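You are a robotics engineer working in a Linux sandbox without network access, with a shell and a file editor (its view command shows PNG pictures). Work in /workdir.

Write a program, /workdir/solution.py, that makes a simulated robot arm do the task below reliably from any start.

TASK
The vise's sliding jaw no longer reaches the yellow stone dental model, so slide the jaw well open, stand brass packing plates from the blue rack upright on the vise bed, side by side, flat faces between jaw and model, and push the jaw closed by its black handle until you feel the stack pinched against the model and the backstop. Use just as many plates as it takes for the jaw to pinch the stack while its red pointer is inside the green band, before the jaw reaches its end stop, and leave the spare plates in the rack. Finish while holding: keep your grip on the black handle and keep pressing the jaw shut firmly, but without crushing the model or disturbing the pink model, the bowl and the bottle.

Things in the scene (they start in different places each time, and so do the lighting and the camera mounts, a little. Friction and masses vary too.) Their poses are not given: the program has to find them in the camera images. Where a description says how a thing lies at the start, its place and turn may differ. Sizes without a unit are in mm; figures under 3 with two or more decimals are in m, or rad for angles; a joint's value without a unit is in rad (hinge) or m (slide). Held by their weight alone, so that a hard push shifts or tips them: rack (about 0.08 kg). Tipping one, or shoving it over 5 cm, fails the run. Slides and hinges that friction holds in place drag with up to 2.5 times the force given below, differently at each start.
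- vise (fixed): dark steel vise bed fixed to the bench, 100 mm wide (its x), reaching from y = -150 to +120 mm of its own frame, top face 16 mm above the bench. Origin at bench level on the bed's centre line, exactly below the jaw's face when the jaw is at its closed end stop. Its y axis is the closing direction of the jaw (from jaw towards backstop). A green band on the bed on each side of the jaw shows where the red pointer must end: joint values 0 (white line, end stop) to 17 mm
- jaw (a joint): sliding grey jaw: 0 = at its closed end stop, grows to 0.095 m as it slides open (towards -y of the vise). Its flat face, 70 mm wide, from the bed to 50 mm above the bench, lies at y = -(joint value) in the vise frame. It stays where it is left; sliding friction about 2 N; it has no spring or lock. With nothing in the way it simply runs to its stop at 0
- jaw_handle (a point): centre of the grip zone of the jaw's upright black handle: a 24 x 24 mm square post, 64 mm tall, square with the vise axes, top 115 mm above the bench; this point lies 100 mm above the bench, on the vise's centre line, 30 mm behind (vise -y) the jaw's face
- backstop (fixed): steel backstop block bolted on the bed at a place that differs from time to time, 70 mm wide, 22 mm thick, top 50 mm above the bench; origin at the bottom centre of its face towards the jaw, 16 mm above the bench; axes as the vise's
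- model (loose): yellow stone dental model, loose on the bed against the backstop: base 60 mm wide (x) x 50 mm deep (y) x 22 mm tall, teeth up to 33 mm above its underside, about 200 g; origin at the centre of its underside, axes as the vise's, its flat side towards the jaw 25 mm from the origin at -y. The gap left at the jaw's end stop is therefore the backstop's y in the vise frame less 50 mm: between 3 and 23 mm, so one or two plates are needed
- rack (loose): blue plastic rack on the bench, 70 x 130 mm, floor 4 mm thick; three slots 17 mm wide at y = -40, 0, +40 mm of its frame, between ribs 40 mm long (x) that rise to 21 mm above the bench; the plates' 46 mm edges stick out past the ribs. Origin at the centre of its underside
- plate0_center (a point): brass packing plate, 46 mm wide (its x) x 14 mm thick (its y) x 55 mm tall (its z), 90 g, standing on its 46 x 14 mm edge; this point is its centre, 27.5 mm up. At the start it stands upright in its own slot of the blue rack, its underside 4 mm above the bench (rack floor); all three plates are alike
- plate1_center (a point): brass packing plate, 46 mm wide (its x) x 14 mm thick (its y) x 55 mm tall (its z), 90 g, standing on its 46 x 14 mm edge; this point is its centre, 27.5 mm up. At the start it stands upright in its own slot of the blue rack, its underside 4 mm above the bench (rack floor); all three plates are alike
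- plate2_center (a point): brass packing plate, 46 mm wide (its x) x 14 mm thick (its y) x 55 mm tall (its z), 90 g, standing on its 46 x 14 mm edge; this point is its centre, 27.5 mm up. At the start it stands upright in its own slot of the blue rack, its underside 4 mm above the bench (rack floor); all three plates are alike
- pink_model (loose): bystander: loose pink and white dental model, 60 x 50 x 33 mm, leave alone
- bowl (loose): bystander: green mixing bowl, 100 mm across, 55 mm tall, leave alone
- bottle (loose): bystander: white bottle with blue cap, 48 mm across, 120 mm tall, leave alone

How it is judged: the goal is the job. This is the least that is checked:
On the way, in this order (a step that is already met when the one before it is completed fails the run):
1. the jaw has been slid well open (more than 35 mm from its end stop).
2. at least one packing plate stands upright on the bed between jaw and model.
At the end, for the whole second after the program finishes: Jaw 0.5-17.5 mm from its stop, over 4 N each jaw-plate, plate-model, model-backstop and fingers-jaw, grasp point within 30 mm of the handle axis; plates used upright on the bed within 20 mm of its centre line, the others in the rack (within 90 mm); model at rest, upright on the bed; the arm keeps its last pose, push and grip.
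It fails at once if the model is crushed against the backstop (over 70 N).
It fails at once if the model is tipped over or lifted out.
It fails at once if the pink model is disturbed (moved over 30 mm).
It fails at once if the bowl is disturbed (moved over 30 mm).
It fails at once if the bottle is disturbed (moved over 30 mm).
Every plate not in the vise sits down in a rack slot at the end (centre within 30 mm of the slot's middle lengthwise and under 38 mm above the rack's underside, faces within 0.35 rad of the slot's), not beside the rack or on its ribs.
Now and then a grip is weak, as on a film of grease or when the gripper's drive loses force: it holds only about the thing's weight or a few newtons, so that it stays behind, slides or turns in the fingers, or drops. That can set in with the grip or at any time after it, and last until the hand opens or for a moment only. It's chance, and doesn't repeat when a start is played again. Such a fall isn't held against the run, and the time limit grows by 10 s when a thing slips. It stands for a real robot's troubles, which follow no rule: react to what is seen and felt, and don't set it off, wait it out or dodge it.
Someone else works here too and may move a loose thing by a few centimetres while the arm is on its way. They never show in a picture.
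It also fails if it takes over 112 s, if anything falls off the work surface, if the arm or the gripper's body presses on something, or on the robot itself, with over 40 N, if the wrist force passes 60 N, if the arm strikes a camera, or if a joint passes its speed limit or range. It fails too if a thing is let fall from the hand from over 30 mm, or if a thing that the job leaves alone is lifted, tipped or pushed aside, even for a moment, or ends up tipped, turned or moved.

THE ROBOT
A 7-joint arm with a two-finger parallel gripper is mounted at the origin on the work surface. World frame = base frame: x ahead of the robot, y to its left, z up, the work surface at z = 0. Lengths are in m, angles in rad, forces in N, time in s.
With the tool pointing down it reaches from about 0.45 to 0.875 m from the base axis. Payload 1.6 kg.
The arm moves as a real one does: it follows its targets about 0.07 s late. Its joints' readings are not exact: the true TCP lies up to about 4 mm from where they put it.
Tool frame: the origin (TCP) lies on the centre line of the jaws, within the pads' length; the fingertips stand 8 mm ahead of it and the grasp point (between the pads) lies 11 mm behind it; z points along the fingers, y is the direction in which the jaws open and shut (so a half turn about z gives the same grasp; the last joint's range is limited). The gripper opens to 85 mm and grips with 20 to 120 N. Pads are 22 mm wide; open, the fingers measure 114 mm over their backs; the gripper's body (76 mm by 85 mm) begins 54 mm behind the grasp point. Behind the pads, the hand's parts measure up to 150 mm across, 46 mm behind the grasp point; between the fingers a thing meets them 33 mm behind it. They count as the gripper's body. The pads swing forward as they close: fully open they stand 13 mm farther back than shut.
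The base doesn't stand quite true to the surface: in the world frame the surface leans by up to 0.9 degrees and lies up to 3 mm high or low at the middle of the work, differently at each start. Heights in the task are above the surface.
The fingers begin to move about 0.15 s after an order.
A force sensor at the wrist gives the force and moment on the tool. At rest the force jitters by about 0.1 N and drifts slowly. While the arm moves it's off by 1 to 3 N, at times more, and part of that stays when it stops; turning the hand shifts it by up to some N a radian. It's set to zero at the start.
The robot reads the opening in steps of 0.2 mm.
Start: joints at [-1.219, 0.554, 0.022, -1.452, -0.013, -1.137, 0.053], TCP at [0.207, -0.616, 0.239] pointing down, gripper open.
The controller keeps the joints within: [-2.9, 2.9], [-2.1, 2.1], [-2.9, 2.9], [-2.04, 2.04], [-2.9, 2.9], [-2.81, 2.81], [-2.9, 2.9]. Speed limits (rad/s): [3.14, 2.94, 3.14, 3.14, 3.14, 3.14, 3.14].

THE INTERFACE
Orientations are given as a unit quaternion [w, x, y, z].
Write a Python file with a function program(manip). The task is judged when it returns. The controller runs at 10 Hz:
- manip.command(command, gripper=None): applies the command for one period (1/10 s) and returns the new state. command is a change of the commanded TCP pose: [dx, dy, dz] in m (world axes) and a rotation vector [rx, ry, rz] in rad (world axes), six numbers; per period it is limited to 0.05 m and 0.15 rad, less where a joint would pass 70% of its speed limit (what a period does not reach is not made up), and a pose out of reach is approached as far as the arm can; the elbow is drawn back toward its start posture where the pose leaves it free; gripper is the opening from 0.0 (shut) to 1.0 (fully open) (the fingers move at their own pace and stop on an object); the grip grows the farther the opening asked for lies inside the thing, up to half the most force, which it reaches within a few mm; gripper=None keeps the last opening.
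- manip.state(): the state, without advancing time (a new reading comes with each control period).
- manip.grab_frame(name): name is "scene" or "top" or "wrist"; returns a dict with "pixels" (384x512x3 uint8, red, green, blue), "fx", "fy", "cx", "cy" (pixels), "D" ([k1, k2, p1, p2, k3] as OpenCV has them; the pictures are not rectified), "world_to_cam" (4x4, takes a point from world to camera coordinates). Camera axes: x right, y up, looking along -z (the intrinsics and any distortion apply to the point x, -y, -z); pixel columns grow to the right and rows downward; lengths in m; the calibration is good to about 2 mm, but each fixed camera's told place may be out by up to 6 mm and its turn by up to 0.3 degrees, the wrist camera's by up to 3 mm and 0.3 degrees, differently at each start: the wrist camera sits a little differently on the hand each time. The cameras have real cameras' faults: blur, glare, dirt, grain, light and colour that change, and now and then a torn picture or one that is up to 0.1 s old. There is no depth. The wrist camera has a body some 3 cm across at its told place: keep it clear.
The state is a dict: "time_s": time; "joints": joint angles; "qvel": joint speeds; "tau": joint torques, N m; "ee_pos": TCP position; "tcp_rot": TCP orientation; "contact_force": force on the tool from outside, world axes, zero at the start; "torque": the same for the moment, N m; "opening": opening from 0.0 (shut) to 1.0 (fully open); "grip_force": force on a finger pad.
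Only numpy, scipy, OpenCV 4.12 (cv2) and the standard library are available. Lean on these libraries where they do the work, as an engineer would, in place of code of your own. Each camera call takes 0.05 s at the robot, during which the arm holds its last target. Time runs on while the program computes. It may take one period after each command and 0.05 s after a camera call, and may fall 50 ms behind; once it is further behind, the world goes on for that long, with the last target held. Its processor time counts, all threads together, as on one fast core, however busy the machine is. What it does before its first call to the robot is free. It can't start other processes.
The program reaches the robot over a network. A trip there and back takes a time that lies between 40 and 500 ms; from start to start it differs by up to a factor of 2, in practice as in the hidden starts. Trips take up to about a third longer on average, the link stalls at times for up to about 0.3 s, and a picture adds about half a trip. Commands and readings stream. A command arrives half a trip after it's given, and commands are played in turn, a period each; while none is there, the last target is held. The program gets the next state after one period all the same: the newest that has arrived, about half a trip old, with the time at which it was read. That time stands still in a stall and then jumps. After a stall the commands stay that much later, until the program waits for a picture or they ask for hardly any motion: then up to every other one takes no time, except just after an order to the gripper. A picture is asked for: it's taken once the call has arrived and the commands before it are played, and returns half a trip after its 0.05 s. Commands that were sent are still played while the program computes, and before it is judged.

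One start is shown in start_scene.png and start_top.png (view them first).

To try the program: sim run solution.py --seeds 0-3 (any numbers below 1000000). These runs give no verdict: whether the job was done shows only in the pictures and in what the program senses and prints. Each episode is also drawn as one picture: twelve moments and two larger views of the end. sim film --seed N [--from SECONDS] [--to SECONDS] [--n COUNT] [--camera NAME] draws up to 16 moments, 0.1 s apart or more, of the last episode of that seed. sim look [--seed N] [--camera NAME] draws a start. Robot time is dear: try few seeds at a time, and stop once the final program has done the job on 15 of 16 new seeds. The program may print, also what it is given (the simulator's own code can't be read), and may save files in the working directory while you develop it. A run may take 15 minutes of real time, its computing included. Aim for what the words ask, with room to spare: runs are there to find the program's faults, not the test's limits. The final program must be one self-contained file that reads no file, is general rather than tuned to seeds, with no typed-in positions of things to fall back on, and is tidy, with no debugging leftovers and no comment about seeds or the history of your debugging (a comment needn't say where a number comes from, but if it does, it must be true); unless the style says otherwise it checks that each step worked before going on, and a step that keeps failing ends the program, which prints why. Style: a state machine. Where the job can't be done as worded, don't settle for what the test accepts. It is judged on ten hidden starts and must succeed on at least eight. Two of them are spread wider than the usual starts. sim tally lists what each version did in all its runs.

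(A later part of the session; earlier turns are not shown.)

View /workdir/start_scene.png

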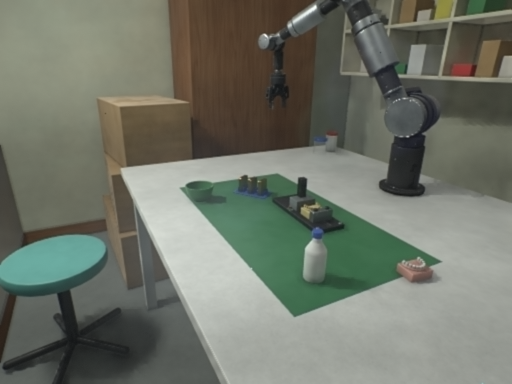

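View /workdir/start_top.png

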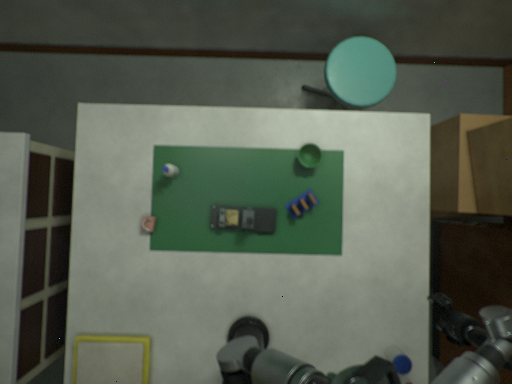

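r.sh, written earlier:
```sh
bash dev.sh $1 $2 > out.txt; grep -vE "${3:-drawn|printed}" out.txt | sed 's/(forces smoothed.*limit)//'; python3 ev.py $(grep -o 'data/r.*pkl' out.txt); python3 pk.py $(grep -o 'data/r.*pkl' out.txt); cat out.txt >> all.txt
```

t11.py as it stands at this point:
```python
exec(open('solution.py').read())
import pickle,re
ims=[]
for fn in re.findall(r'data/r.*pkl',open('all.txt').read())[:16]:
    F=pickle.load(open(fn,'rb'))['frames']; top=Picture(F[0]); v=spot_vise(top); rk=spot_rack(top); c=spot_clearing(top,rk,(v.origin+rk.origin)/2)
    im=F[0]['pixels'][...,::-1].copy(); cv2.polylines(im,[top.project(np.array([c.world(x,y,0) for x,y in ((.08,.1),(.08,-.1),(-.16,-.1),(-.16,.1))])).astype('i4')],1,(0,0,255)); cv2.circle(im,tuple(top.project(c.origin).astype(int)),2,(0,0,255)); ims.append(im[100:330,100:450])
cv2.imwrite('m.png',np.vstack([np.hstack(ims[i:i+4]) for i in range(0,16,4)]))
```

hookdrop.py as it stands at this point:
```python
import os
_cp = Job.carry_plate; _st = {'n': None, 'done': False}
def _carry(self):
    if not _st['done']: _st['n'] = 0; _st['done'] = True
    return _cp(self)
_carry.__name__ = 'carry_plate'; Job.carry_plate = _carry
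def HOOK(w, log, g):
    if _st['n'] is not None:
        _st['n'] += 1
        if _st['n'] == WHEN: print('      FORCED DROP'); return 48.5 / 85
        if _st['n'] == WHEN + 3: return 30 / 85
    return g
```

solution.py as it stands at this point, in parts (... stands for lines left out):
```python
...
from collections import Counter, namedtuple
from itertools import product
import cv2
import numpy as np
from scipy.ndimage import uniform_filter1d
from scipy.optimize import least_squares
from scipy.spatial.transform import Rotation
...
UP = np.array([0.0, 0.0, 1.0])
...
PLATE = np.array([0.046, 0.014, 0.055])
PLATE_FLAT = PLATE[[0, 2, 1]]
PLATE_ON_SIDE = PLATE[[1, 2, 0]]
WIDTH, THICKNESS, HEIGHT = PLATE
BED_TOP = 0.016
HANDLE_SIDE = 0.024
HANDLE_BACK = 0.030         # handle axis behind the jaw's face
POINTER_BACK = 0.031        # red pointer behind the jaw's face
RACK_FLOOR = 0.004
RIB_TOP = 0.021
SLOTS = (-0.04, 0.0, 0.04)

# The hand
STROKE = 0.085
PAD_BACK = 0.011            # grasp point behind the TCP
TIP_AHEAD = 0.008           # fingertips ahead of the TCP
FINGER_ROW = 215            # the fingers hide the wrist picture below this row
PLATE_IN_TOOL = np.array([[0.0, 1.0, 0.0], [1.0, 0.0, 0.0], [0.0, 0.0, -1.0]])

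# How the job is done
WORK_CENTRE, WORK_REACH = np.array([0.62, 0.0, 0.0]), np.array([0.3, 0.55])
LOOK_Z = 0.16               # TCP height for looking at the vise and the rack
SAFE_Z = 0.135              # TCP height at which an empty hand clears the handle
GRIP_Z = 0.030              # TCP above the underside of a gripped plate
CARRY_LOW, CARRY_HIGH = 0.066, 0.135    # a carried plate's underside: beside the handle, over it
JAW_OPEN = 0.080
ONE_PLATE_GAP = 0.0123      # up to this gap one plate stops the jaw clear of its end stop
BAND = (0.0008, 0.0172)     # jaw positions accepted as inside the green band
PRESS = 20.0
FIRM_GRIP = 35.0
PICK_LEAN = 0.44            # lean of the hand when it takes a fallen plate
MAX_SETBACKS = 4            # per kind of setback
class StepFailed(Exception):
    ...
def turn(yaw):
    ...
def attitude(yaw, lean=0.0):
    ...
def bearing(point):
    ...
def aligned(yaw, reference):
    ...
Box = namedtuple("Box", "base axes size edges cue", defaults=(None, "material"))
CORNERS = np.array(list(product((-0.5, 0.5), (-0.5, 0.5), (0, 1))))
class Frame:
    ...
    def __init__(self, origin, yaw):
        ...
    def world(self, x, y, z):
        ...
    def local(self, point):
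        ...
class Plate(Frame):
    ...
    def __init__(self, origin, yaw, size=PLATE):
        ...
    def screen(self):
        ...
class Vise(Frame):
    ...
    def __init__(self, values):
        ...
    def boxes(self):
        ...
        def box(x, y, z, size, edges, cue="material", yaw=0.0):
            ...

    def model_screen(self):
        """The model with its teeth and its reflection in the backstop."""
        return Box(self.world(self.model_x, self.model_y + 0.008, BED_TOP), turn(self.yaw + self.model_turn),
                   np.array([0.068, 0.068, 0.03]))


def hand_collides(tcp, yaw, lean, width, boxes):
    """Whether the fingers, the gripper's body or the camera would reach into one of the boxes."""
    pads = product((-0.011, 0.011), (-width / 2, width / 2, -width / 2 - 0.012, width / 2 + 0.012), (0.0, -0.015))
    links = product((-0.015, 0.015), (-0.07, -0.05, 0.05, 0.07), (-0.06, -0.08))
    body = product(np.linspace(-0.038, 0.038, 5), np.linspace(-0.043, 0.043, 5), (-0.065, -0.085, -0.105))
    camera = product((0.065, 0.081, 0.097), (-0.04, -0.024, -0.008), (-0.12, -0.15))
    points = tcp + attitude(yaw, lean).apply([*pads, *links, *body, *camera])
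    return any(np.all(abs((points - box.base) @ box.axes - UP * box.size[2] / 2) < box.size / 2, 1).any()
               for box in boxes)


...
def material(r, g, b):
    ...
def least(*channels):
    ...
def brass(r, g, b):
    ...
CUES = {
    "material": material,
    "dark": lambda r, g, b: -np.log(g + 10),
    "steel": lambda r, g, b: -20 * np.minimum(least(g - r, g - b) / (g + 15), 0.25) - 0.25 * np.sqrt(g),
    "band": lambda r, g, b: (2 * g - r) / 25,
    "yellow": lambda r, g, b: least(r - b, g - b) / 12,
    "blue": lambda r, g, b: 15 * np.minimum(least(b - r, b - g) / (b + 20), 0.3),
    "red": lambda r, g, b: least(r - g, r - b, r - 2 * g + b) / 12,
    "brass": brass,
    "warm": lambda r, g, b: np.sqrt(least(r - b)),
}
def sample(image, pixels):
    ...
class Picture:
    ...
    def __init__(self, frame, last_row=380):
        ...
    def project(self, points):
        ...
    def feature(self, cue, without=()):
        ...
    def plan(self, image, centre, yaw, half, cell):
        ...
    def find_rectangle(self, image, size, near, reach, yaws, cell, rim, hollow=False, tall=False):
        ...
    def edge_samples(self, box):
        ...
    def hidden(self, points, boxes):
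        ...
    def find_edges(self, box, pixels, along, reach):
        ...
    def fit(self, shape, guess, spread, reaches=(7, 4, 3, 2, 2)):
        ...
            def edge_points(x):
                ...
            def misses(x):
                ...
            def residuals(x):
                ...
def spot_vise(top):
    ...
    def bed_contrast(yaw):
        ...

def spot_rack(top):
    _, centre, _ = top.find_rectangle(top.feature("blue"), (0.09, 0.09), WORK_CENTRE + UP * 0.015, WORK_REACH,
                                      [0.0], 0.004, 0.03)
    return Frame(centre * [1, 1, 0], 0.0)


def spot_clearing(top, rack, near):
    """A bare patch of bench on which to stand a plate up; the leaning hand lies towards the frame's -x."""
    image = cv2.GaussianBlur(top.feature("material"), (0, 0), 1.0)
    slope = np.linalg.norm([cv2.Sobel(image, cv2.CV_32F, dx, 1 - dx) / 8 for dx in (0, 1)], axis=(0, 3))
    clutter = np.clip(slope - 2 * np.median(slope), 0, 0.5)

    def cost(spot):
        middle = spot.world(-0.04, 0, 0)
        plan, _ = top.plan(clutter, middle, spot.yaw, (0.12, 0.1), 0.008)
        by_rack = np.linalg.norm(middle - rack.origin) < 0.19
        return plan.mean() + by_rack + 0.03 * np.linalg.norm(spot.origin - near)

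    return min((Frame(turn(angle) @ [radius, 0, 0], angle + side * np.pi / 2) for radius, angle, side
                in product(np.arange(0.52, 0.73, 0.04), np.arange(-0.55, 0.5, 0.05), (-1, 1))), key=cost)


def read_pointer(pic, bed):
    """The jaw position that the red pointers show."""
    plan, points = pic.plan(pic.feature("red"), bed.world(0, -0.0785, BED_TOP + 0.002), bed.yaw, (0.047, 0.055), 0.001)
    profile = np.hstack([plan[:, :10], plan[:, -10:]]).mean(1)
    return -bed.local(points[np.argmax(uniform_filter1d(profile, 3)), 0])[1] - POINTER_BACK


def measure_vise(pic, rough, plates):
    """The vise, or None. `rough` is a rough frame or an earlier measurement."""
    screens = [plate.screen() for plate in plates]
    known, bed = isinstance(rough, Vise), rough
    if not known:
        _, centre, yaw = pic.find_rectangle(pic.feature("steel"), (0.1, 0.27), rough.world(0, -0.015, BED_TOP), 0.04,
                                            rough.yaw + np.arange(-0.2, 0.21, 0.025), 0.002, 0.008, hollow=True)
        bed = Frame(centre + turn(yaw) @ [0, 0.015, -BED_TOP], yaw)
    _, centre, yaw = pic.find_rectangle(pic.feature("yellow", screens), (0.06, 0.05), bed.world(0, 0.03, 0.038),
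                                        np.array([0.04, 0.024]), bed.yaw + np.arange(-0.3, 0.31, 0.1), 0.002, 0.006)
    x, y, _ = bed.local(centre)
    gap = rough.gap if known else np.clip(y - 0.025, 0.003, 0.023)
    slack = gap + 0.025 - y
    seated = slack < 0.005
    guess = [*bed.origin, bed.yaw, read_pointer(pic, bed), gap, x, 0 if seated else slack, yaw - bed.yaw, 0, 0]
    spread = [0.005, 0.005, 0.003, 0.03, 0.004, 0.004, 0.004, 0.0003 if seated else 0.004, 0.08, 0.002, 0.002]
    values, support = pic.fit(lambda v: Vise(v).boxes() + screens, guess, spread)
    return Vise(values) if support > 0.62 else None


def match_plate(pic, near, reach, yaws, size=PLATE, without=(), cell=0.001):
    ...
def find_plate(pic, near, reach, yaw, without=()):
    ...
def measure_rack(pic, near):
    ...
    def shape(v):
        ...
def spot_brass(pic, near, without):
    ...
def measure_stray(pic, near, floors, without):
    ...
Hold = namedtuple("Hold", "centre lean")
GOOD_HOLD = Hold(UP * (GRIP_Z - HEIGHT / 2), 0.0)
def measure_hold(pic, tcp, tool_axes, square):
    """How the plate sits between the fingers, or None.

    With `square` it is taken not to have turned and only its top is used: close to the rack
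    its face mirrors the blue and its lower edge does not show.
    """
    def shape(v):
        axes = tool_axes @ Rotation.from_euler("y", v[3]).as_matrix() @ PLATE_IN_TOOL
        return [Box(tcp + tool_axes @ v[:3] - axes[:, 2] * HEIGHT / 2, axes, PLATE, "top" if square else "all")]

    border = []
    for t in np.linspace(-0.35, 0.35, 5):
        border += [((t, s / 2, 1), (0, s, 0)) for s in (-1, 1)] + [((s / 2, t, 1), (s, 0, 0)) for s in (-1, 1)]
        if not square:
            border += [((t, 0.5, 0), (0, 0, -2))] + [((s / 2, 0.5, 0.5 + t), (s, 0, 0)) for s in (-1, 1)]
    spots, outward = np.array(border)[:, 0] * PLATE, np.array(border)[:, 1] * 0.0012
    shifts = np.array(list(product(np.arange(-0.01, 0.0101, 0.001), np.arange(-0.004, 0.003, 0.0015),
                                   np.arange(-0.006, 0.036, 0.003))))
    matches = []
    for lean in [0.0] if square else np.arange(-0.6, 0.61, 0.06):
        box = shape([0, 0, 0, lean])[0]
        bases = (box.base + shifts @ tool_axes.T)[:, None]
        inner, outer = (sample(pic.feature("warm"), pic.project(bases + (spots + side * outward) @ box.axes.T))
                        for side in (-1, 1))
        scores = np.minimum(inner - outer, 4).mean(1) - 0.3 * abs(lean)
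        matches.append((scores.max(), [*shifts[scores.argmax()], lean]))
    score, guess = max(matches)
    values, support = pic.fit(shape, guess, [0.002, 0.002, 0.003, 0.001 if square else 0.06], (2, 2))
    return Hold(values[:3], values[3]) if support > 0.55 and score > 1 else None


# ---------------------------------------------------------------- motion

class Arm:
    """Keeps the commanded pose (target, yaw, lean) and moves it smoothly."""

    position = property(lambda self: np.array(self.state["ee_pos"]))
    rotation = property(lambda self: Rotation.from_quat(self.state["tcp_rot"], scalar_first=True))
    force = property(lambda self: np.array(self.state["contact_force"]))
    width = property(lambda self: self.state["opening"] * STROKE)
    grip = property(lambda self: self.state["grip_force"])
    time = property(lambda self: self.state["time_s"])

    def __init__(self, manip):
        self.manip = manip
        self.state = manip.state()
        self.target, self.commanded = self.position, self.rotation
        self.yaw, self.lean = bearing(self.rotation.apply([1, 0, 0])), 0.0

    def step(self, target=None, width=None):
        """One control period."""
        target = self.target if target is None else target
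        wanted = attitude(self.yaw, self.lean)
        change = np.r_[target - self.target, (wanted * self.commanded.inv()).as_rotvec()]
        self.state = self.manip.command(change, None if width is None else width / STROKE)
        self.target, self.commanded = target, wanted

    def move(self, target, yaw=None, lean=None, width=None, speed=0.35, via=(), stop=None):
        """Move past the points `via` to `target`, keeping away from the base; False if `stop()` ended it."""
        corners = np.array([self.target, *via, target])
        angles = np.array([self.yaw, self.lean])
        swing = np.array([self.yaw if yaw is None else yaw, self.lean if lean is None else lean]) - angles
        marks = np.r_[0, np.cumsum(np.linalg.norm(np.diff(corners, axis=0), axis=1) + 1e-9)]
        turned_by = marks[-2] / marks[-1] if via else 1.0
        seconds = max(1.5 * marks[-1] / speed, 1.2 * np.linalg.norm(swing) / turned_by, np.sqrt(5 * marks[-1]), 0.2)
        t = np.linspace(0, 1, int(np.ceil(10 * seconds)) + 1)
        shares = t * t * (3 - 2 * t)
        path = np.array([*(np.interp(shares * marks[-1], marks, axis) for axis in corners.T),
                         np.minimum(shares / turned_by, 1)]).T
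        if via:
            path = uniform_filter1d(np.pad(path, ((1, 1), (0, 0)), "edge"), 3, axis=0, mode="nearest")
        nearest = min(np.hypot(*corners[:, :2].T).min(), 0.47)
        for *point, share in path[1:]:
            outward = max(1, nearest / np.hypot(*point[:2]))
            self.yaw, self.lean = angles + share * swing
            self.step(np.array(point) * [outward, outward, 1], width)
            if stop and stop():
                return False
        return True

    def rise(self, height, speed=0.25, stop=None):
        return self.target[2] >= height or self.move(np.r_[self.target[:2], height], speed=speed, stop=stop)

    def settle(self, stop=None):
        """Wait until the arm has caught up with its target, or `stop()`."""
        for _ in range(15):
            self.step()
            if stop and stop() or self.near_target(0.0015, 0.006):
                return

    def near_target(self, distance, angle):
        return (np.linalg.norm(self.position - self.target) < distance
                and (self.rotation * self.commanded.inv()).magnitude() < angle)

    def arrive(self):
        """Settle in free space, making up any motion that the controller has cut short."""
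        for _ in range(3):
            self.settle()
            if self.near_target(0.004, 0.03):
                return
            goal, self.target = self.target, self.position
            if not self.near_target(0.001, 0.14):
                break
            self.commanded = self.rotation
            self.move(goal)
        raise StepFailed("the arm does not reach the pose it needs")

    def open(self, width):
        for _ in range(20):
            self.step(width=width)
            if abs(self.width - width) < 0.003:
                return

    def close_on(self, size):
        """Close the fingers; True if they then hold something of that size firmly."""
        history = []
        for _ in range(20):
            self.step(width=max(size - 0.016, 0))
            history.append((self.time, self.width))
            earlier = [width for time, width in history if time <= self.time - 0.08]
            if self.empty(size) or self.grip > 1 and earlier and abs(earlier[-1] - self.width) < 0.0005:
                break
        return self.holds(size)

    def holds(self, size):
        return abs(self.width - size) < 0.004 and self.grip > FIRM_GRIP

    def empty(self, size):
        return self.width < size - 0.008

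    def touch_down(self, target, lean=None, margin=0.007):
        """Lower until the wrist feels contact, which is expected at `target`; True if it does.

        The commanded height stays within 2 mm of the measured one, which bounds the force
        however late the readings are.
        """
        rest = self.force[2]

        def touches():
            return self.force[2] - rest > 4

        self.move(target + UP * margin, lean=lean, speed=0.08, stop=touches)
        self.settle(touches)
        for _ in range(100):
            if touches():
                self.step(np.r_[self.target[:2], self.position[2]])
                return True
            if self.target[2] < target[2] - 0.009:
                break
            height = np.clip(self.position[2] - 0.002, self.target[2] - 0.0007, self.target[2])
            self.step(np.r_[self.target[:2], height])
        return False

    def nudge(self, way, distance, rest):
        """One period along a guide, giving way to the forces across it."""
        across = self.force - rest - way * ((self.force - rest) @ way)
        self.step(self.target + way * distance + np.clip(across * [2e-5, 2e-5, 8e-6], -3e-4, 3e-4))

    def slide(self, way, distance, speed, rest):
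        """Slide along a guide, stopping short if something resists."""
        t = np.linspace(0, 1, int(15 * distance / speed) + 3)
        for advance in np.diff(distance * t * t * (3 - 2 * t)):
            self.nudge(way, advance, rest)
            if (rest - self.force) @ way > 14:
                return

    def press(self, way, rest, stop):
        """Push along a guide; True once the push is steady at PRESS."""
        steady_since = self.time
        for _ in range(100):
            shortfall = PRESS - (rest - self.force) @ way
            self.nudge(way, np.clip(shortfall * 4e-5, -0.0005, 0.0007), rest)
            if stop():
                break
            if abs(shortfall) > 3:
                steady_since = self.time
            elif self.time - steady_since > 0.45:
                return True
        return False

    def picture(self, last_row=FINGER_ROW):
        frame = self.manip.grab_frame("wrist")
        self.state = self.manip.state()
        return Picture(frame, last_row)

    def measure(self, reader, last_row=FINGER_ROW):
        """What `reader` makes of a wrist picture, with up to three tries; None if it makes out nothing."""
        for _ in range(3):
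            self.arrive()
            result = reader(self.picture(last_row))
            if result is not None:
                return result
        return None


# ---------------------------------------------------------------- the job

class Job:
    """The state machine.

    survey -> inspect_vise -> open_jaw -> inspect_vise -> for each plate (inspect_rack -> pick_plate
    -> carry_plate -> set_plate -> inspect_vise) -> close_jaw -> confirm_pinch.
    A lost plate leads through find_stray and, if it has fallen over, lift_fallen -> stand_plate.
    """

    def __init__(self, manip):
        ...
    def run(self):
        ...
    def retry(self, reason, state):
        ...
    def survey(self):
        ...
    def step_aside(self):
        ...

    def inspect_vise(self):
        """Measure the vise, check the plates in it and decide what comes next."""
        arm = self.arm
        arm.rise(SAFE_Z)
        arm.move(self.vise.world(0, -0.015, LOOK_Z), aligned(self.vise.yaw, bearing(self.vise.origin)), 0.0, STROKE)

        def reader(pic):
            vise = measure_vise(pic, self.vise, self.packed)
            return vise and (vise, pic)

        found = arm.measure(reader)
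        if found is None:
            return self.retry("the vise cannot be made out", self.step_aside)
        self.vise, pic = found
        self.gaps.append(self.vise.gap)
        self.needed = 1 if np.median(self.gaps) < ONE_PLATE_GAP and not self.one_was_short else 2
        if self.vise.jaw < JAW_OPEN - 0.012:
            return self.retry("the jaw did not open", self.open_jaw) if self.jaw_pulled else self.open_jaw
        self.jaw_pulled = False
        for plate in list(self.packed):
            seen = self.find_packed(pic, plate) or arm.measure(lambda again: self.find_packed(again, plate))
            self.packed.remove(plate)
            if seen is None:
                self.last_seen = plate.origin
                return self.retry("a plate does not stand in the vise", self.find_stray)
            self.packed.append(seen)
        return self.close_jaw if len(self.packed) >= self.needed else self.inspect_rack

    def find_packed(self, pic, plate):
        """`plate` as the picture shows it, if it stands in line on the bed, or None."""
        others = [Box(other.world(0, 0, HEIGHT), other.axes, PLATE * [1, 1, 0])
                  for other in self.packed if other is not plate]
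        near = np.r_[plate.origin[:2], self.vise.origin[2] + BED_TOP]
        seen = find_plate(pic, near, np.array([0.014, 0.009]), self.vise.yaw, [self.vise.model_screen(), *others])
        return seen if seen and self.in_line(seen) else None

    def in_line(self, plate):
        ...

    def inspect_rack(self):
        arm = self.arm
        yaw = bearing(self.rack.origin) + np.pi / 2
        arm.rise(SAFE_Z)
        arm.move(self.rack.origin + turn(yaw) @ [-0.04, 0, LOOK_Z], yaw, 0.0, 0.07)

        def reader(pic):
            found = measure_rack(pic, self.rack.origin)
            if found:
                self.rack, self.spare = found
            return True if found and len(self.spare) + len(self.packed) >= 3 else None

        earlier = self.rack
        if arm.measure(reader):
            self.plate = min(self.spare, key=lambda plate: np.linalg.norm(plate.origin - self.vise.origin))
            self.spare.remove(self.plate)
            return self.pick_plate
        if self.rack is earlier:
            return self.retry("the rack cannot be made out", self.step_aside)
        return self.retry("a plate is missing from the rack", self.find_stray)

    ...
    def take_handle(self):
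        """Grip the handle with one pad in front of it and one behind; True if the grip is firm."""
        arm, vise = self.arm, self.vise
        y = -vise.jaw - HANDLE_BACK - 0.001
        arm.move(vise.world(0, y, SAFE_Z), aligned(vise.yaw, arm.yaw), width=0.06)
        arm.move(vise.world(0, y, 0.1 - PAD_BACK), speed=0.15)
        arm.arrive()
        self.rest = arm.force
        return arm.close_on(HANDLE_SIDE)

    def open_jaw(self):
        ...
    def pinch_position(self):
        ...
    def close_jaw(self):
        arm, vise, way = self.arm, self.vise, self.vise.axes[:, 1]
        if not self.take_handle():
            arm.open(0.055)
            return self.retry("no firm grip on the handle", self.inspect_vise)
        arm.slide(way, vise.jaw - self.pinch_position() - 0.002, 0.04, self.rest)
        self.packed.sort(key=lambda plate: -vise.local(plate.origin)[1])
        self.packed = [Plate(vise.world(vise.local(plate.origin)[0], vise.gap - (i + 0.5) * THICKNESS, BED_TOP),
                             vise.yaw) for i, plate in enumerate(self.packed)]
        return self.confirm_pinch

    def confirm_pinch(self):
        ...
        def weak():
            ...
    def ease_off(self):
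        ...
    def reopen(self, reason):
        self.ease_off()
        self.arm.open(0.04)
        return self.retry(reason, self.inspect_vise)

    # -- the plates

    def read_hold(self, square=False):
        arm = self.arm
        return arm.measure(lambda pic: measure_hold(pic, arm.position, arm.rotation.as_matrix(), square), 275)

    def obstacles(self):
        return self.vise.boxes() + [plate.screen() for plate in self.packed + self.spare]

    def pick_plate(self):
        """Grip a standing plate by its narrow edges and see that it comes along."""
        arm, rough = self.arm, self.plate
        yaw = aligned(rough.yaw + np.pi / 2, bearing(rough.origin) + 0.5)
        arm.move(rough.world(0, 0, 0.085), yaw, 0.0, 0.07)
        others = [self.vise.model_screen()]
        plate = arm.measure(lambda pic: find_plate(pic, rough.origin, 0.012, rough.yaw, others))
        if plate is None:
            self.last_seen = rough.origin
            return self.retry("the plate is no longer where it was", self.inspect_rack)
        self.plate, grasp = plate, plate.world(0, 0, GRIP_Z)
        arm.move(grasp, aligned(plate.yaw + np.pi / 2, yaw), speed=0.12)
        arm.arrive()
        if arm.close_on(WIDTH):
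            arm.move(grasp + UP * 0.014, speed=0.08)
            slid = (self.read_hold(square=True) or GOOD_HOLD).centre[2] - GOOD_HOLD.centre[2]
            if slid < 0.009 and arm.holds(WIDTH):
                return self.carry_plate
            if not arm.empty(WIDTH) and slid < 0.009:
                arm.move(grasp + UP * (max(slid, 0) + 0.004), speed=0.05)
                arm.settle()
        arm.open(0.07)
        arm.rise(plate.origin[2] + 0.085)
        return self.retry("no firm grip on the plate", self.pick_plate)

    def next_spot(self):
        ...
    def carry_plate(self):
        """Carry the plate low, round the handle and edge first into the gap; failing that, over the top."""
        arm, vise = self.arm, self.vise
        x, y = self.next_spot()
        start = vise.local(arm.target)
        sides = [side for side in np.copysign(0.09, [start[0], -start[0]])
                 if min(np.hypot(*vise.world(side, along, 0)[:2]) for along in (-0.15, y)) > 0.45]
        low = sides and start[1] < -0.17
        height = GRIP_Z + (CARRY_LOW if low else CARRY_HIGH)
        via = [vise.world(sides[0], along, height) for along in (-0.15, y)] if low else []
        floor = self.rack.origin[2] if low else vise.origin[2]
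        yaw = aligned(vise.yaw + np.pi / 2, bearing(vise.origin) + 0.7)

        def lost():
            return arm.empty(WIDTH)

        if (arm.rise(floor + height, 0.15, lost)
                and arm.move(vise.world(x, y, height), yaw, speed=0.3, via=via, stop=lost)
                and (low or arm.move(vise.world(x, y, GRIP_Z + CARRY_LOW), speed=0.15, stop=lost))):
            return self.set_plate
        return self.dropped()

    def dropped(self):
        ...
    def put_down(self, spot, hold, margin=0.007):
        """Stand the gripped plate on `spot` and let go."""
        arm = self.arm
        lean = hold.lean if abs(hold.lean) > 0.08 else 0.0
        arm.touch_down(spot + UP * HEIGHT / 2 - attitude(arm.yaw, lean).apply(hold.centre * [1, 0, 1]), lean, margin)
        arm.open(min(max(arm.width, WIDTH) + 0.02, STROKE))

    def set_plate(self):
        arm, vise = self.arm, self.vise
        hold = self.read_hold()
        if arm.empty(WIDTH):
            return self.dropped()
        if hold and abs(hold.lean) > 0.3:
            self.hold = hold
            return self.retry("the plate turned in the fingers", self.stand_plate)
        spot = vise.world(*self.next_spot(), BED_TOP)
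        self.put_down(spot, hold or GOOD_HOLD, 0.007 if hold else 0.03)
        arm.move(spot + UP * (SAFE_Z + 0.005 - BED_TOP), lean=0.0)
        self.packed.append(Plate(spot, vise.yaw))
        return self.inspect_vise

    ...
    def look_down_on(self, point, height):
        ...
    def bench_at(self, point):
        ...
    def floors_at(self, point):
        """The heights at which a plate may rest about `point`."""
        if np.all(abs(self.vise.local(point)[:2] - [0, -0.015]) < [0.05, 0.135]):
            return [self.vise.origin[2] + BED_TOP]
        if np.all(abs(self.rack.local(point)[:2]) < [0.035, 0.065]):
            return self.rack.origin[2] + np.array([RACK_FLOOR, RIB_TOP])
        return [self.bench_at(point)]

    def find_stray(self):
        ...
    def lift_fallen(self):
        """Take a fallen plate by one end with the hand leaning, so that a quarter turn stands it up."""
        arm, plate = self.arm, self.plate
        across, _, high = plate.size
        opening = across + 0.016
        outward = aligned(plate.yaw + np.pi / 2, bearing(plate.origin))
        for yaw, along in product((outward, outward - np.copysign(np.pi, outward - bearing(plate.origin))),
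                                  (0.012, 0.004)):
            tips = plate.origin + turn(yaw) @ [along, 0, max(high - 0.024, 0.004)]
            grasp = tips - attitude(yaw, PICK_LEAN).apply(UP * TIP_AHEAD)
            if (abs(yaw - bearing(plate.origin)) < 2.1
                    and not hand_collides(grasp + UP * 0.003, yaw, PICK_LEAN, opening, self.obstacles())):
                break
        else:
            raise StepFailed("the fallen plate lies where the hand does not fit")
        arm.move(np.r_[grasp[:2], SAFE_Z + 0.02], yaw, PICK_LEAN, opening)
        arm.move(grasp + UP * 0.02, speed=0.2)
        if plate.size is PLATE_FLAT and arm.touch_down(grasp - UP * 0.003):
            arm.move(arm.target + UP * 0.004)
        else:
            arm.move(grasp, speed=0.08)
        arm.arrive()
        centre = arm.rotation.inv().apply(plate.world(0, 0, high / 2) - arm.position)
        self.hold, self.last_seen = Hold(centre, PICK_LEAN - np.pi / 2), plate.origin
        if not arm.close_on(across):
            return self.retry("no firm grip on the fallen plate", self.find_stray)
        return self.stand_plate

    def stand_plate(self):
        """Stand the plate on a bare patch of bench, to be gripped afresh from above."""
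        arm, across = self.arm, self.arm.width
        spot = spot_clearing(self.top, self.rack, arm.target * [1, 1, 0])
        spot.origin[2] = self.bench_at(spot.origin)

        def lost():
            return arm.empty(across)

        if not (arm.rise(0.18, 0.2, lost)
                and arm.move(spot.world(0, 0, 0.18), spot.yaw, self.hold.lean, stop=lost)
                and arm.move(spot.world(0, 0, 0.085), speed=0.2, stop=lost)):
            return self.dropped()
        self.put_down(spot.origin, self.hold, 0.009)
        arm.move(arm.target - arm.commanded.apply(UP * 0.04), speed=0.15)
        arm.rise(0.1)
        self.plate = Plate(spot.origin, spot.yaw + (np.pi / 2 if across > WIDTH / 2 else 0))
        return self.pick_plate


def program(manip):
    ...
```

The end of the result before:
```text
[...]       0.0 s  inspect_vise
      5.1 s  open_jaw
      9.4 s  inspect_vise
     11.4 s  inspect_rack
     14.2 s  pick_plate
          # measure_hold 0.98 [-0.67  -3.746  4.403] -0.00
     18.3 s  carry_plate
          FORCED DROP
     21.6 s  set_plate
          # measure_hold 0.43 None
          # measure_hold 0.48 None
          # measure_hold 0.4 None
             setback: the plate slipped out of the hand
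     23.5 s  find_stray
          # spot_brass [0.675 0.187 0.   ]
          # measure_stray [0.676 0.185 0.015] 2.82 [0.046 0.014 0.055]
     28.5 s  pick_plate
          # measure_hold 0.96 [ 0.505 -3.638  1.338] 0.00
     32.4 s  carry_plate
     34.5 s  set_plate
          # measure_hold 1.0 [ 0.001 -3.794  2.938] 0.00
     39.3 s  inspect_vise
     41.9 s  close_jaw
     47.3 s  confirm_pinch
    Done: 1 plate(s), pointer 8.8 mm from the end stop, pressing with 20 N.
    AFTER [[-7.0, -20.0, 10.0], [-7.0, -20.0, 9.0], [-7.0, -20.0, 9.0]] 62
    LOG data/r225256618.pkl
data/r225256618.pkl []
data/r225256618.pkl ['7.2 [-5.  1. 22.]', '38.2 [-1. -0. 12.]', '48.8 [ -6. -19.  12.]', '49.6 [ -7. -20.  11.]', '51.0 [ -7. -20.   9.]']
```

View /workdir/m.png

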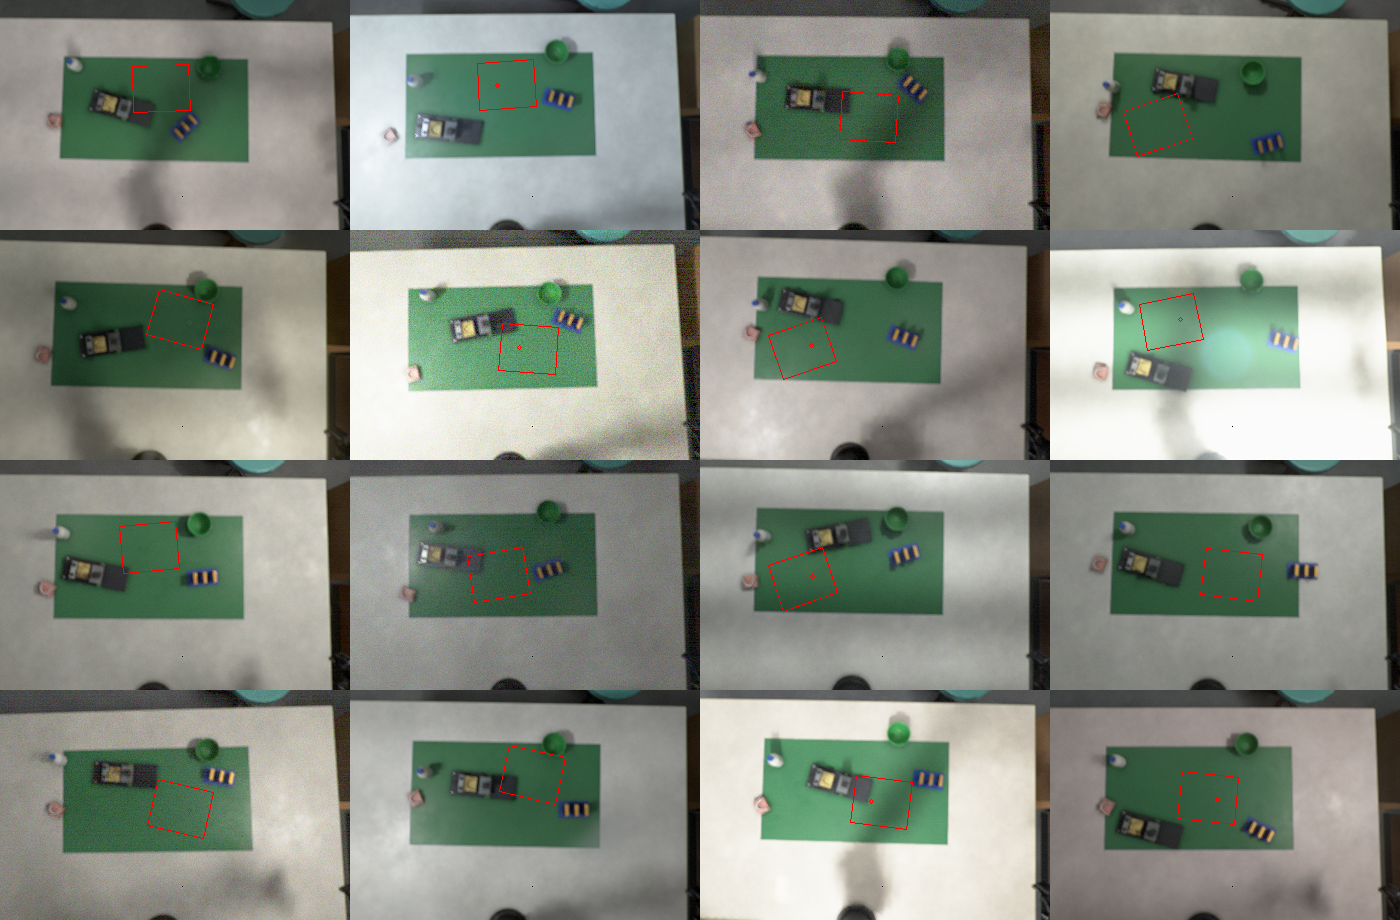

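```bash
cd /workdir; python3 - <<'E'
s=open('solution.py').read()
def rep(a,b):
    global s
    assert s.count(a)==1,(a,s.count(a)); s=s.replace(a,b)
rep("def spot_clearing(top, rack, near):","def spot_clearing(top, vise, rack, near):")
rep("spot_clearing(self.top, self.rack,","spot_clearing(self.top, self.vise, self.rack,")
rep('''        middle = spot.world(-0.04, 0, 0)
        plan, _ = top.plan(clutter, middle, spot.yaw, (0.12, 0.1), 0.008)
        by_rack = np.linalg.norm(middle - rack.origin) < 0.19
        return plan.mean() + by_rack + 0.03''','''        plan, points = top.plan(clutter, spot.world(-0.04, 0, 0), spot.yaw, (0.12, 0.1), 0.01)
        return (plan + 3 * (on_vise(vise, points) | on_rack(rack, points))).mean() + 0.03''')
rep('''def hand_collides(''','''def on_vise(vise, points):
    return np.all(abs(vise.local(points)[..., :2] - [0, -0.015]) < [0.05, 0.135], -1)


def on_rack(rack, points):
    return np.all(abs(rack.local(points)[..., :2]) < [0.035, 0.065], -1)


def hand_collides(''')
rep("np.all(abs(self.vise.local(point)[:2] - [0, -0.015]) < [0.05, 0.135])","on_vise(self.vise, point)")
rep("np.all(abs(self.rack.local(point)[:2]) < [0.035, 0.065])","on_rack(self.rack, point)")
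rep('''        wanted = attitude(self.yaw, self.lean)
        change = np.r_[target - self.target, (wanted * self.commanded.inv()).as_rotvec()]
        self.state = self.manip.command(change, None if width is None else width / STROKE)
        self.target, self.commanded = target, wanted
''','''        swing = (attitude(self.yaw, self.lean) * self.commanded.inv()).as_rotvec()
        swing *= 0.13 / max(np.linalg.norm(swing), 0.13)
        self.state = self.manip.command(np.r_[target - self.target, swing], None if width is None else width / STROKE)
        self.target, self.commanded = target, Rotation.from_rotvec(swing) * self.commanded
''')
rep('''            goal, self.target = self.target, self.position
            if not self.near_target(0.001, 0.14):
                break
            self.commanded = self.rotation
''','''            goal, self.target, self.commanded = self.target, self.position, self.rotation
''')
rep("1.2 * np.linalg.norm(swing) / turned_by","1.2 * abs(swing) @ [1, 1] / turned_by")
s=s.replace("1.2 * abs(swing) @ [1, 1] / turned_by","1.2 * abs(swing).sum() / turned_by")
rep('''        if not (arm.rise(0.18, 0.2, lost)
                and arm.move(spot.world(0, 0, 0.18), spot.yaw, self.hold.lean, stop=lost)
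                and arm.move(spot.world(0, 0, 0.085), speed=0.2, stop=lost)):
            return self.dropped()
''','''        if not (arm.rise(0.18, 0.2, lost) and arm.move(spot.world(0, 0, 0.18), spot.yaw, self.hold.lean, stop=lost)):
            return self.dropped()
        arm.arrive()
        if not arm.move(spot.world(0, 0, 0.085), speed=0.2, stop=lost):
            return self.dropped()
''')
rep('''        arm.move(grasp + UP * 0.02, speed=0.2)
''','''        arm.arrive()
        arm.move(grasp + UP * 0.02, speed=0.2)
''')
rep("find_plate(pic, rough.origin, 0.012, rough.yaw, others)","find_plate(pic, rough.origin, np.array([0.045, 0.015]), rough.yaw, others)")
rep("np.array([0.014, 0.009])","np.array([0.035, 0.009])")
rep('''    _, centre, yaw = pic.find_rectangle(pic.feature("yellow", screens), (0.06, 0.05), bed.world(0, 0.03, 0.038),
                                        np.array([0.04, 0.024]), bed.yaw + np.arange(-0.3, 0.31, 0.1), 0.002, 0.006)
    x, y, _ = bed.local(centre)
''','''    x, y, twist = spot_model(pic, bed, screens)
''')
rep("slack, yaw - bed.yaw, 0, 0]","slack, twist, 0, 0]")
rep('''def measure_vise(''','''def spot_model(pic, bed, without):
    """The model's x, y and turn on the bed."""
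    _, centre, yaw = pic.find_rectangle(pic.feature("yellow", without), (0.06, 0.05), bed.world(0, 0.03, 0.038),
                                        np.array([0.04, 0.024]), bed.yaw + np.arange(-0.3, 0.31, 0.1), 0.002, 0.006)
    return *bed.local(centre)[:2], yaw - bed.yaw


def measure_vise(''')
open('solution.py','w').write(s)
E
sed -i 's/spot_clearing(top,rk,/spot_clearing(top,v,rk,/' t11.py; sed -i 's/rk=spot_rack(top); c=/rk=spot_rack(top); rk=[measure_rack(Picture(f,215),rk.origin) for f in F[3:4]][0][0]; c=/' t11.py; python3 t11.py
cat > t12.py <<'E'
exec(open('solution.py').read())
import pickle,re
np.set_printoptions(precision=1,suppress=True,linewidth=170)
for fn in re.findall(r'data/r.*pkl',open('all.txt').read()):
    d=pickle.load(open(fn,'rb')); F=d['frames']; top=Picture(F[0]); v=spot_vise(top); rk=spot_rack(top); print(fn,end=' ')
    r=measure_rack(Picture(F[3],215),rk.origin); print('rackmove',(r[0].origin-rk.origin)[:2]*1e3,end=' ')
    v=measure_vise(Picture(F[1],215),v,[])
    print('lost',max(np.linalg.norm(F[0]['s']['ee_pos']+d['steps'][f['i']-1]['cum']-f['s']['ee_pos']) for f in F[1:-1]).round(4),end=' ')
    for f in F[2:]:
        s=f['s']
        if abs(s['opening']*85-45)<2 and s['ee_pos'][2]>.08:
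            R=Rotation.from_quat(s['tcp_rot'],scalar_first=True).as_matrix()
            scr=[Plate(s['ee_pos']-UP*GRIP_Z,v.yaw).screen()]
            x,y,t=spot_model(Picture(f,275),v,scr); print(np.array([x-v.model_x,y-v.model_y])*1e3,end=' ')
    print()
E
python3 t12.py
```

View /workdir/m.png

```text
data/r22435302.pkl rackmove [ 16.  -16.5] lost 0.0011 
data/r22435088.pkl rackmove [ -0.2 -18.2] lost 0.0009 [ 0.6 -2.6] 
data/r22436356.pkl rackmove [ 11.6 -13.3] lost 0.0011 [ 0.8 -2.6] [ 0.8 -2.6] 
data/r22436594.pkl rackmove [ -1.9 -15. ] lost 0.0016 [-2.2 -5.7] 
data/r22438281.pkl rackmove [ -6.5 -20.7] lost 0.0008 [-0.9 -5.6] 
data/r22439282.pkl rackmove [ -8.1 -23.3] lost 0.0012 [-0.1 -2.4] [-0.1 -0.4] 
data/r22438884.pkl rackmove [ -7.6 -20.3] lost 0.0009 [-1.9 -8. ] 
data/r22439993.pkl rackmove [  3.2 -20.9] lost 0.0017 [ 2.1 -4.7] [ 2.1 -4.7] 
data/r224731476.pkl rackmove [  2.7 -22.2] lost 0.0006 [-3.5 -5. ] 
data/r224762470.pkl rackmove [ -0.1 -22.7] lost 0.0016 [ 3.7 -2.8] [ 3.7 -0.8] 
data/r224757000.pkl rackmove [  5.  -23.2] lost 0.0019 [-0.1 -2.7] [-0.1 -2.7] 
data/r224736931.pkl rackmove [  1.  -30.7] lost 0.0015 [-3.6 -5.5] 
data/r224761808.pkl rackmove [  0.9 -14.6] lost 0.0015 [-0.2 -5.5] 
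data/r224767051.pkl rackmove [ 13.  -25.3] lost 0.0012 [-3.3 -3.1] 
data/r224800621.pkl rackmove [ -2.1 -24.8] lost 0.0009 [ 1.8 -4.9] [ 1.8 -2.9] 
data/r224807664.pkl rackmove [-15.6 -25.1] lost 0.0006 [-2.6 -7.2] [-2.6 -5.2] 
data/r224938389.pkl rackmove [ 13.  -25.3] lost 0.0013 [-3.3 -3.1] 
data/r225051841.pkl rackmove [  2.7 -22.2] lost 0.0147 [-7.5 -5. ] 
data/r225103459.pkl rackmove [  0.9 -14.6] lost 0.0014 [-0.2 -5.5] 
data/r225153615.pkl rackmove [ -0.2 -18.2] lost 0.0012 [ 0.5 -0.7] 
data/r225213172.pkl rackmove [ -6.5 -20.6] lost 0.0158 [-6.9 -3.6] 
data/r225256618.pkl rackmove [ -7.5 -20.3] lost 0.0007 [-1.9 -8. ]
```

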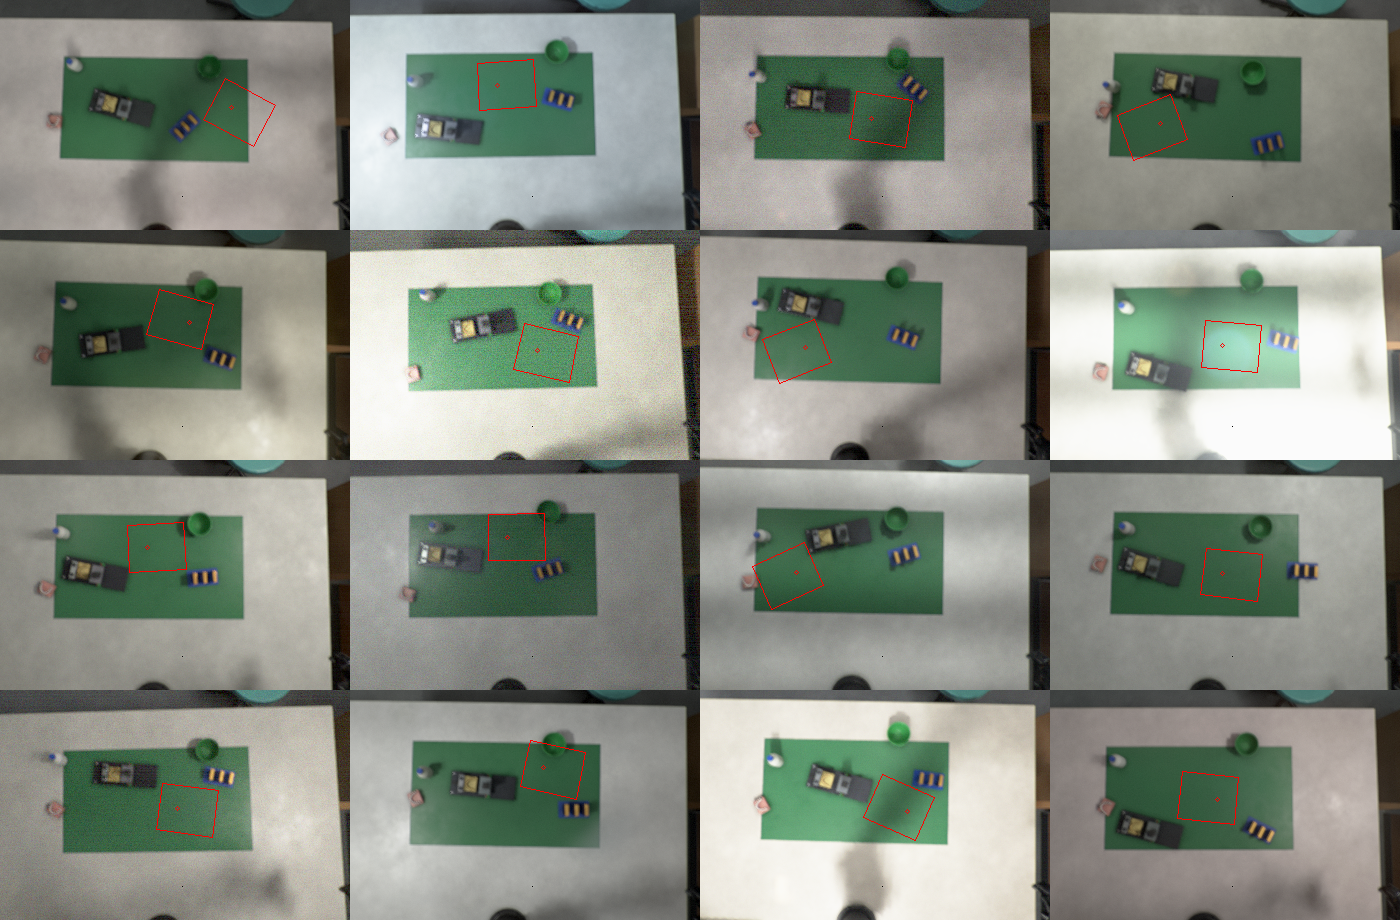

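```bash
cd /workdir; python3 - <<'E'
s=open('solution.py').read()
def rep(a,b):
    global s
    assert s.count(a)==1,(a,s.count(a)); s=s.replace(a,b)
rep("+ 0.03 * np.linalg.norm(spot","+ 0.015 * np.linalg.norm(spot")
rep("JAW_OPEN = 0.080","JAW_OPEN = 0.083")
rep('''        for _ in range(3):
            self.settle()
            if self.near_target(0.004, 0.03):
                return
''','''        for _ in range(3):
            for _ in range(2):
                self.settle()
                if self.near_target(0.004, 0.03):
                    return
''')
rep('''        start = vise.local(arm.target)
        sides = [side for side in np.copysign(0.09, [start[0], -start[0]])
                 if min(np.hypot(*vise.world(side, along, 0)[:2]) for along in (-0.15, y)) > 0.45]
        low = sides and start[1] < -0.17
        height = GRIP_Z + (CARRY_LOW if low else CARRY_HIGH)
        via = [vise.world(sides[0], along, height) for along in (-0.15, y)] if low else []
''','''        behind = -vise.jaw - 0.1
        routes = [[vise.world(side, along, GRIP_Z + CARRY_LOW) for along in (behind, y)] for side in (-0.085, 0.085)]
        routes = [route for route in routes if min(np.hypot(*point[:2]) for point in route) > 0.45]
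        low = routes and vise.local(arm.target)[1] < behind
        via = min(routes, key=lambda route: np.hypot(*route[1][:2])) if low else []
        height = GRIP_Z + (CARRY_LOW if low else CARRY_HIGH)
''')
rep('''    def read_hold(self, square=False):
        arm = self.arm
        return arm.measure(lambda pic: measure_hold(pic, arm.position, arm.rotation.as_matrix(), square), 275)
''','''    def read_hold(self, square=False):
        arm = self.arm
        return arm.measure(lambda pic: measure_hold(pic, arm.position, arm.rotation.as_matrix(), square), HAND_ROW)
''')
rep("FINGER_ROW = 215            # the fingers hide the wrist picture below this row\n","FINGER_ROW = 215            # the fingers reach up to this row of the wrist picture\nHAND_ROW = 275              # between the fingers the view is free down to this row\n")
# keep the latest wrist picture on the arm
rep('''        self.yaw, self.lean = bearing(self.rotation.apply([1, 0, 0])), 0.0
''','''        self.yaw, self.lean = bearing(self.rotation.apply([1, 0, 0])), 0.0
        self.view = None    # the latest wrist picture
''')
rep('''        return Picture(frame, last_row)
''','''        self.view = Picture(frame, last_row)
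        return self.view
''')
rep('''
        def reader(pic):
            vise = measure_vise(pic, self.vise, self.packed)
            return vise and (vise, pic)

        found = arm.measure(reader)
        if found is None:
            return self.retry("the vise cannot be made out", self.step_aside)
        self.vise, pic = found
''','''        vise = arm.measure(lambda pic: measure_vise(pic, self.vise, self.packed))
        if vise is None:
            return self.retry("the vise cannot be made out", self.step_aside)
        self.vise = vise
''')
rep("self.find_packed(pic, plate) or arm.measure(lambda again: self.find_packed(again, plate))","self.find_packed(arm.view, plate) or arm.measure(lambda pic: self.find_packed(pic, plate))")
rep('''    def set_plate(self):
        arm, vise = self.arm, self.vise
''','''    def set_plate(self):
        """Stand the plate on the bed, spaced from the model as one picture shows them both."""
        arm, vise = self.arm, self.vise
''')
rep('''        spot = vise.world(*self.next_spot(), BED_TOP)
''','''        plates = [*self.packed, Plate(arm.position - UP * GRIP_Z, vise.yaw)]
        _, model_y, _ = spot_model(arm.view, vise, [plate.screen() for plate in plates])
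        x, y = self.next_spot()
        y += min(model_y - vise.model_y, 0)
        if y < 0.022 - vise.jaw:
            raise StepFailed("there is no room for the hand between the model and the handle")
        spot = vise.world(x, y, BED_TOP)
''')
rep('''        self.packed.append(Plate(spot, vise.yaw))
''','''        self.packed.append(Plate(spot, vise.yaw))
''')
rep("np.array([0.035, 0.009])","np.array([0.035, 0.012])")
open('solution.py','w').write(s)
E
python3 -m pyflakes solution.py 2>&1 | head; python3 t11.py
cat > hk1.py <<'E'
ONE_PLATE_GAP = 0.02
_cf = Job.confirm_pinch; _st = {'n': None, 'k': 0}
def _c(self):
    _st['k'] += 1
    if _st['k'] == 2: _st['n'] = 0
    return _cf(self)
_c.__name__ = 'confirm_pinch'; Job.confirm_pinch = _c
def HOOK(w, log, g):
    if _st['n'] is not None:
        _st['n'] += 1
        if _st['n'] == 12: print('      FORCED WEAK'); return 24.2 / 85
    return g
E
cat > hk2.py <<'E'
_ir = Job.inspect_rack; _k = [0]
def _i(self):
    r = _ir(self); _k[0] += 1
    if _k[0] == 1: self.plate.origin += self.plate.axes @ [0.028, 0.006, 0]; print('      SHIFTED')
    if _k[0] == 2: self.plate.origin += self.plate.axes @ [0.01, 0.021, 0]; print('      SHIFTED')
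    return r
_i.__name__ = 'inspect_rack'; Job.inspect_rack = _i
E
(cat hookdrop.py | sed "s/if not _st\['done'\]:/if self.packed and not _st['done']:/"; echo WHEN=29) > hk3.py
F='drawn|printed|# measure_(vise|rack) [01[]|survey|1 run'
bash r.sh 6 hk1.py "$F"; bash r.sh 7 hk2.py "$F"; bash r.sh 9 hk3.py "$F"
```

```text
seed 6: ran (77.09 s, 1.39 s of it while the program computed)
  peaks : {'wrist_N': 22.62, 'joint_speed': 0.45}
      0.0 s  inspect_vise
      4.8 s  open_jaw
      9.0 s  inspect_vise
     10.8 s  inspect_rack
     13.5 s  pick_plate
          # measure_hold 0.83 [-1.282 -0.953  4.958] -0.00
     17.8 s  carry_plate
     21.2 s  set_plate
          # measure_hold 0.92 [-2.945 -0.544  6.227] 0.01
     26.0 s  inspect_vise
     28.4 s  close_jaw
     34.3 s  confirm_pinch
             setback: the jaw ran to its end stop
     37.2 s  inspect_vise
     38.7 s  open_jaw
     43.1 s  inspect_vise
     45.0 s  inspect_rack
          # find_plate None 0.76
     47.5 s  pick_plate
          # measure_hold 0.87 [-1.615 -0.9    4.932] -0.00
     51.3 s  carry_plate
     54.7 s  set_plate
          # measure_hold 0.93 [-3.502 -0.628  6.765] -0.01
     59.7 s  inspect_vise
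     62.1 s  close_jaw
     67.4 s  confirm_pinch
          FORCED WEAK
             setback: the grip on the handle went weak
     71.0 s  confirm_pinch
    Done: 2 plate(s), pointer 12.6 mm from the end stop, pressing with 19 N.
    AFTER [[-2.0, -19.0, -1.0], [-2.0, -21.0, -0.0], [-2.0, -22.0, 0.0]] 61
    LOG data/r225421331.pkl
data/r225421331.pkl []
data/r225421331.pkl ['7.4 [-4.  5. 13.]', '24.9 [-3. -1. 12.]', '36.3 [ -5. -19.   4.]', '36.6 [ -4. -13.   5.]', '58.6 [-3. -1. 14.]', '68.9 [ -4. -18.   5.]', '69.5 [ -2. -18.   1.]', '73.5 [ -2. -19.  -1.]', '75.5 [ -3. -22.   0.]', '75.6 [ -2. -22.   0.]']
seed 7: stopped at 17.45 s: the force at the wrist passed 60 N (17.45 s, 0.36 s of it while the program computed)
  peaks : {'wrist_N': 61.81, 'joint_speed': 0.46}
      0.0 s  inspect_vise
      4.4 s  open_jaw
      8.7 s  inspect_vise
     10.4 s  inspect_rack
          SHIFTED
     13.3 s  pick_plate
    LOG data/r225434859.pkl
data/r225434859.pkl []
data/r225434859.pkl ['8.3 [  5.   3. -12.]']
seed 9: ran (68.93 s, 1.62 s of it while the program computed)
  peaks : {'wrist_N': 23.68, 'joint_speed': 0.41}
      0.0 s  inspect_vise
      4.4 s  open_jaw
      8.6 s  inspect_vise
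     10.4 s  inspect_rack
     12.8 s  pick_plate
          # measure_hold 1.0 [-1.549 -0.056  4.88 ] -0.00
     16.5 s  carry_plate
     19.5 s  set_plate
          # measure_hold 1.0 [-2.337 -0.334  5.374] -0.01
     24.4 s  inspect_vise
     27.0 s  inspect_rack
          # find_plate None 0.33
     29.5 s  pick_plate
          # measure_hold 1.0 [-2.045  0.1    5.016] -0.00
     33.3 s  carry_plate
          FORCED DROP
     36.3 s  set_plate
          # measure_hold 0.28 None
          # measure_hold 0.47 None
          # measure_hold 0.43 None
             setback: the plate slipped out of the hand
     38.1 s  find_stray
          # spot_brass [0.747 0.099 0.   ]
          # measure_stray [ 0.734  0.108 -0.002] 0.17 [0.046 0.014 0.055]
     43.1 s  pick_plate
          # measure_hold 1.0 [-1.399  0.015  4.461] -0.00
     46.9 s  carry_plate
     49.7 s  set_plate
          # measure_hold 0.99 [-1.926 -0.181  5.37 ] -0.00
     54.5 s  inspect_vise
     57.0 s  close_jaw
     63.0 s  confirm_pinch
    Done: 2 plate(s), pointer 7.2 mm from the end stop, pressing with 23 N.
    AFTER [[4.0, -22.0, -4.0], [4.0, -22.0, -4.0], [4.0, -22.0, -4.0]] 63
    LOG data/r225479319.pkl
data/r225479319.pkl []
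data/r225479319.pkl ['23.2 [-4.  0. 14.]', '53.4 [-3.  1. 15.]', '65.8 [  4. -22.  -4.]', '66.2 [  4. -23.  -4.]']
```

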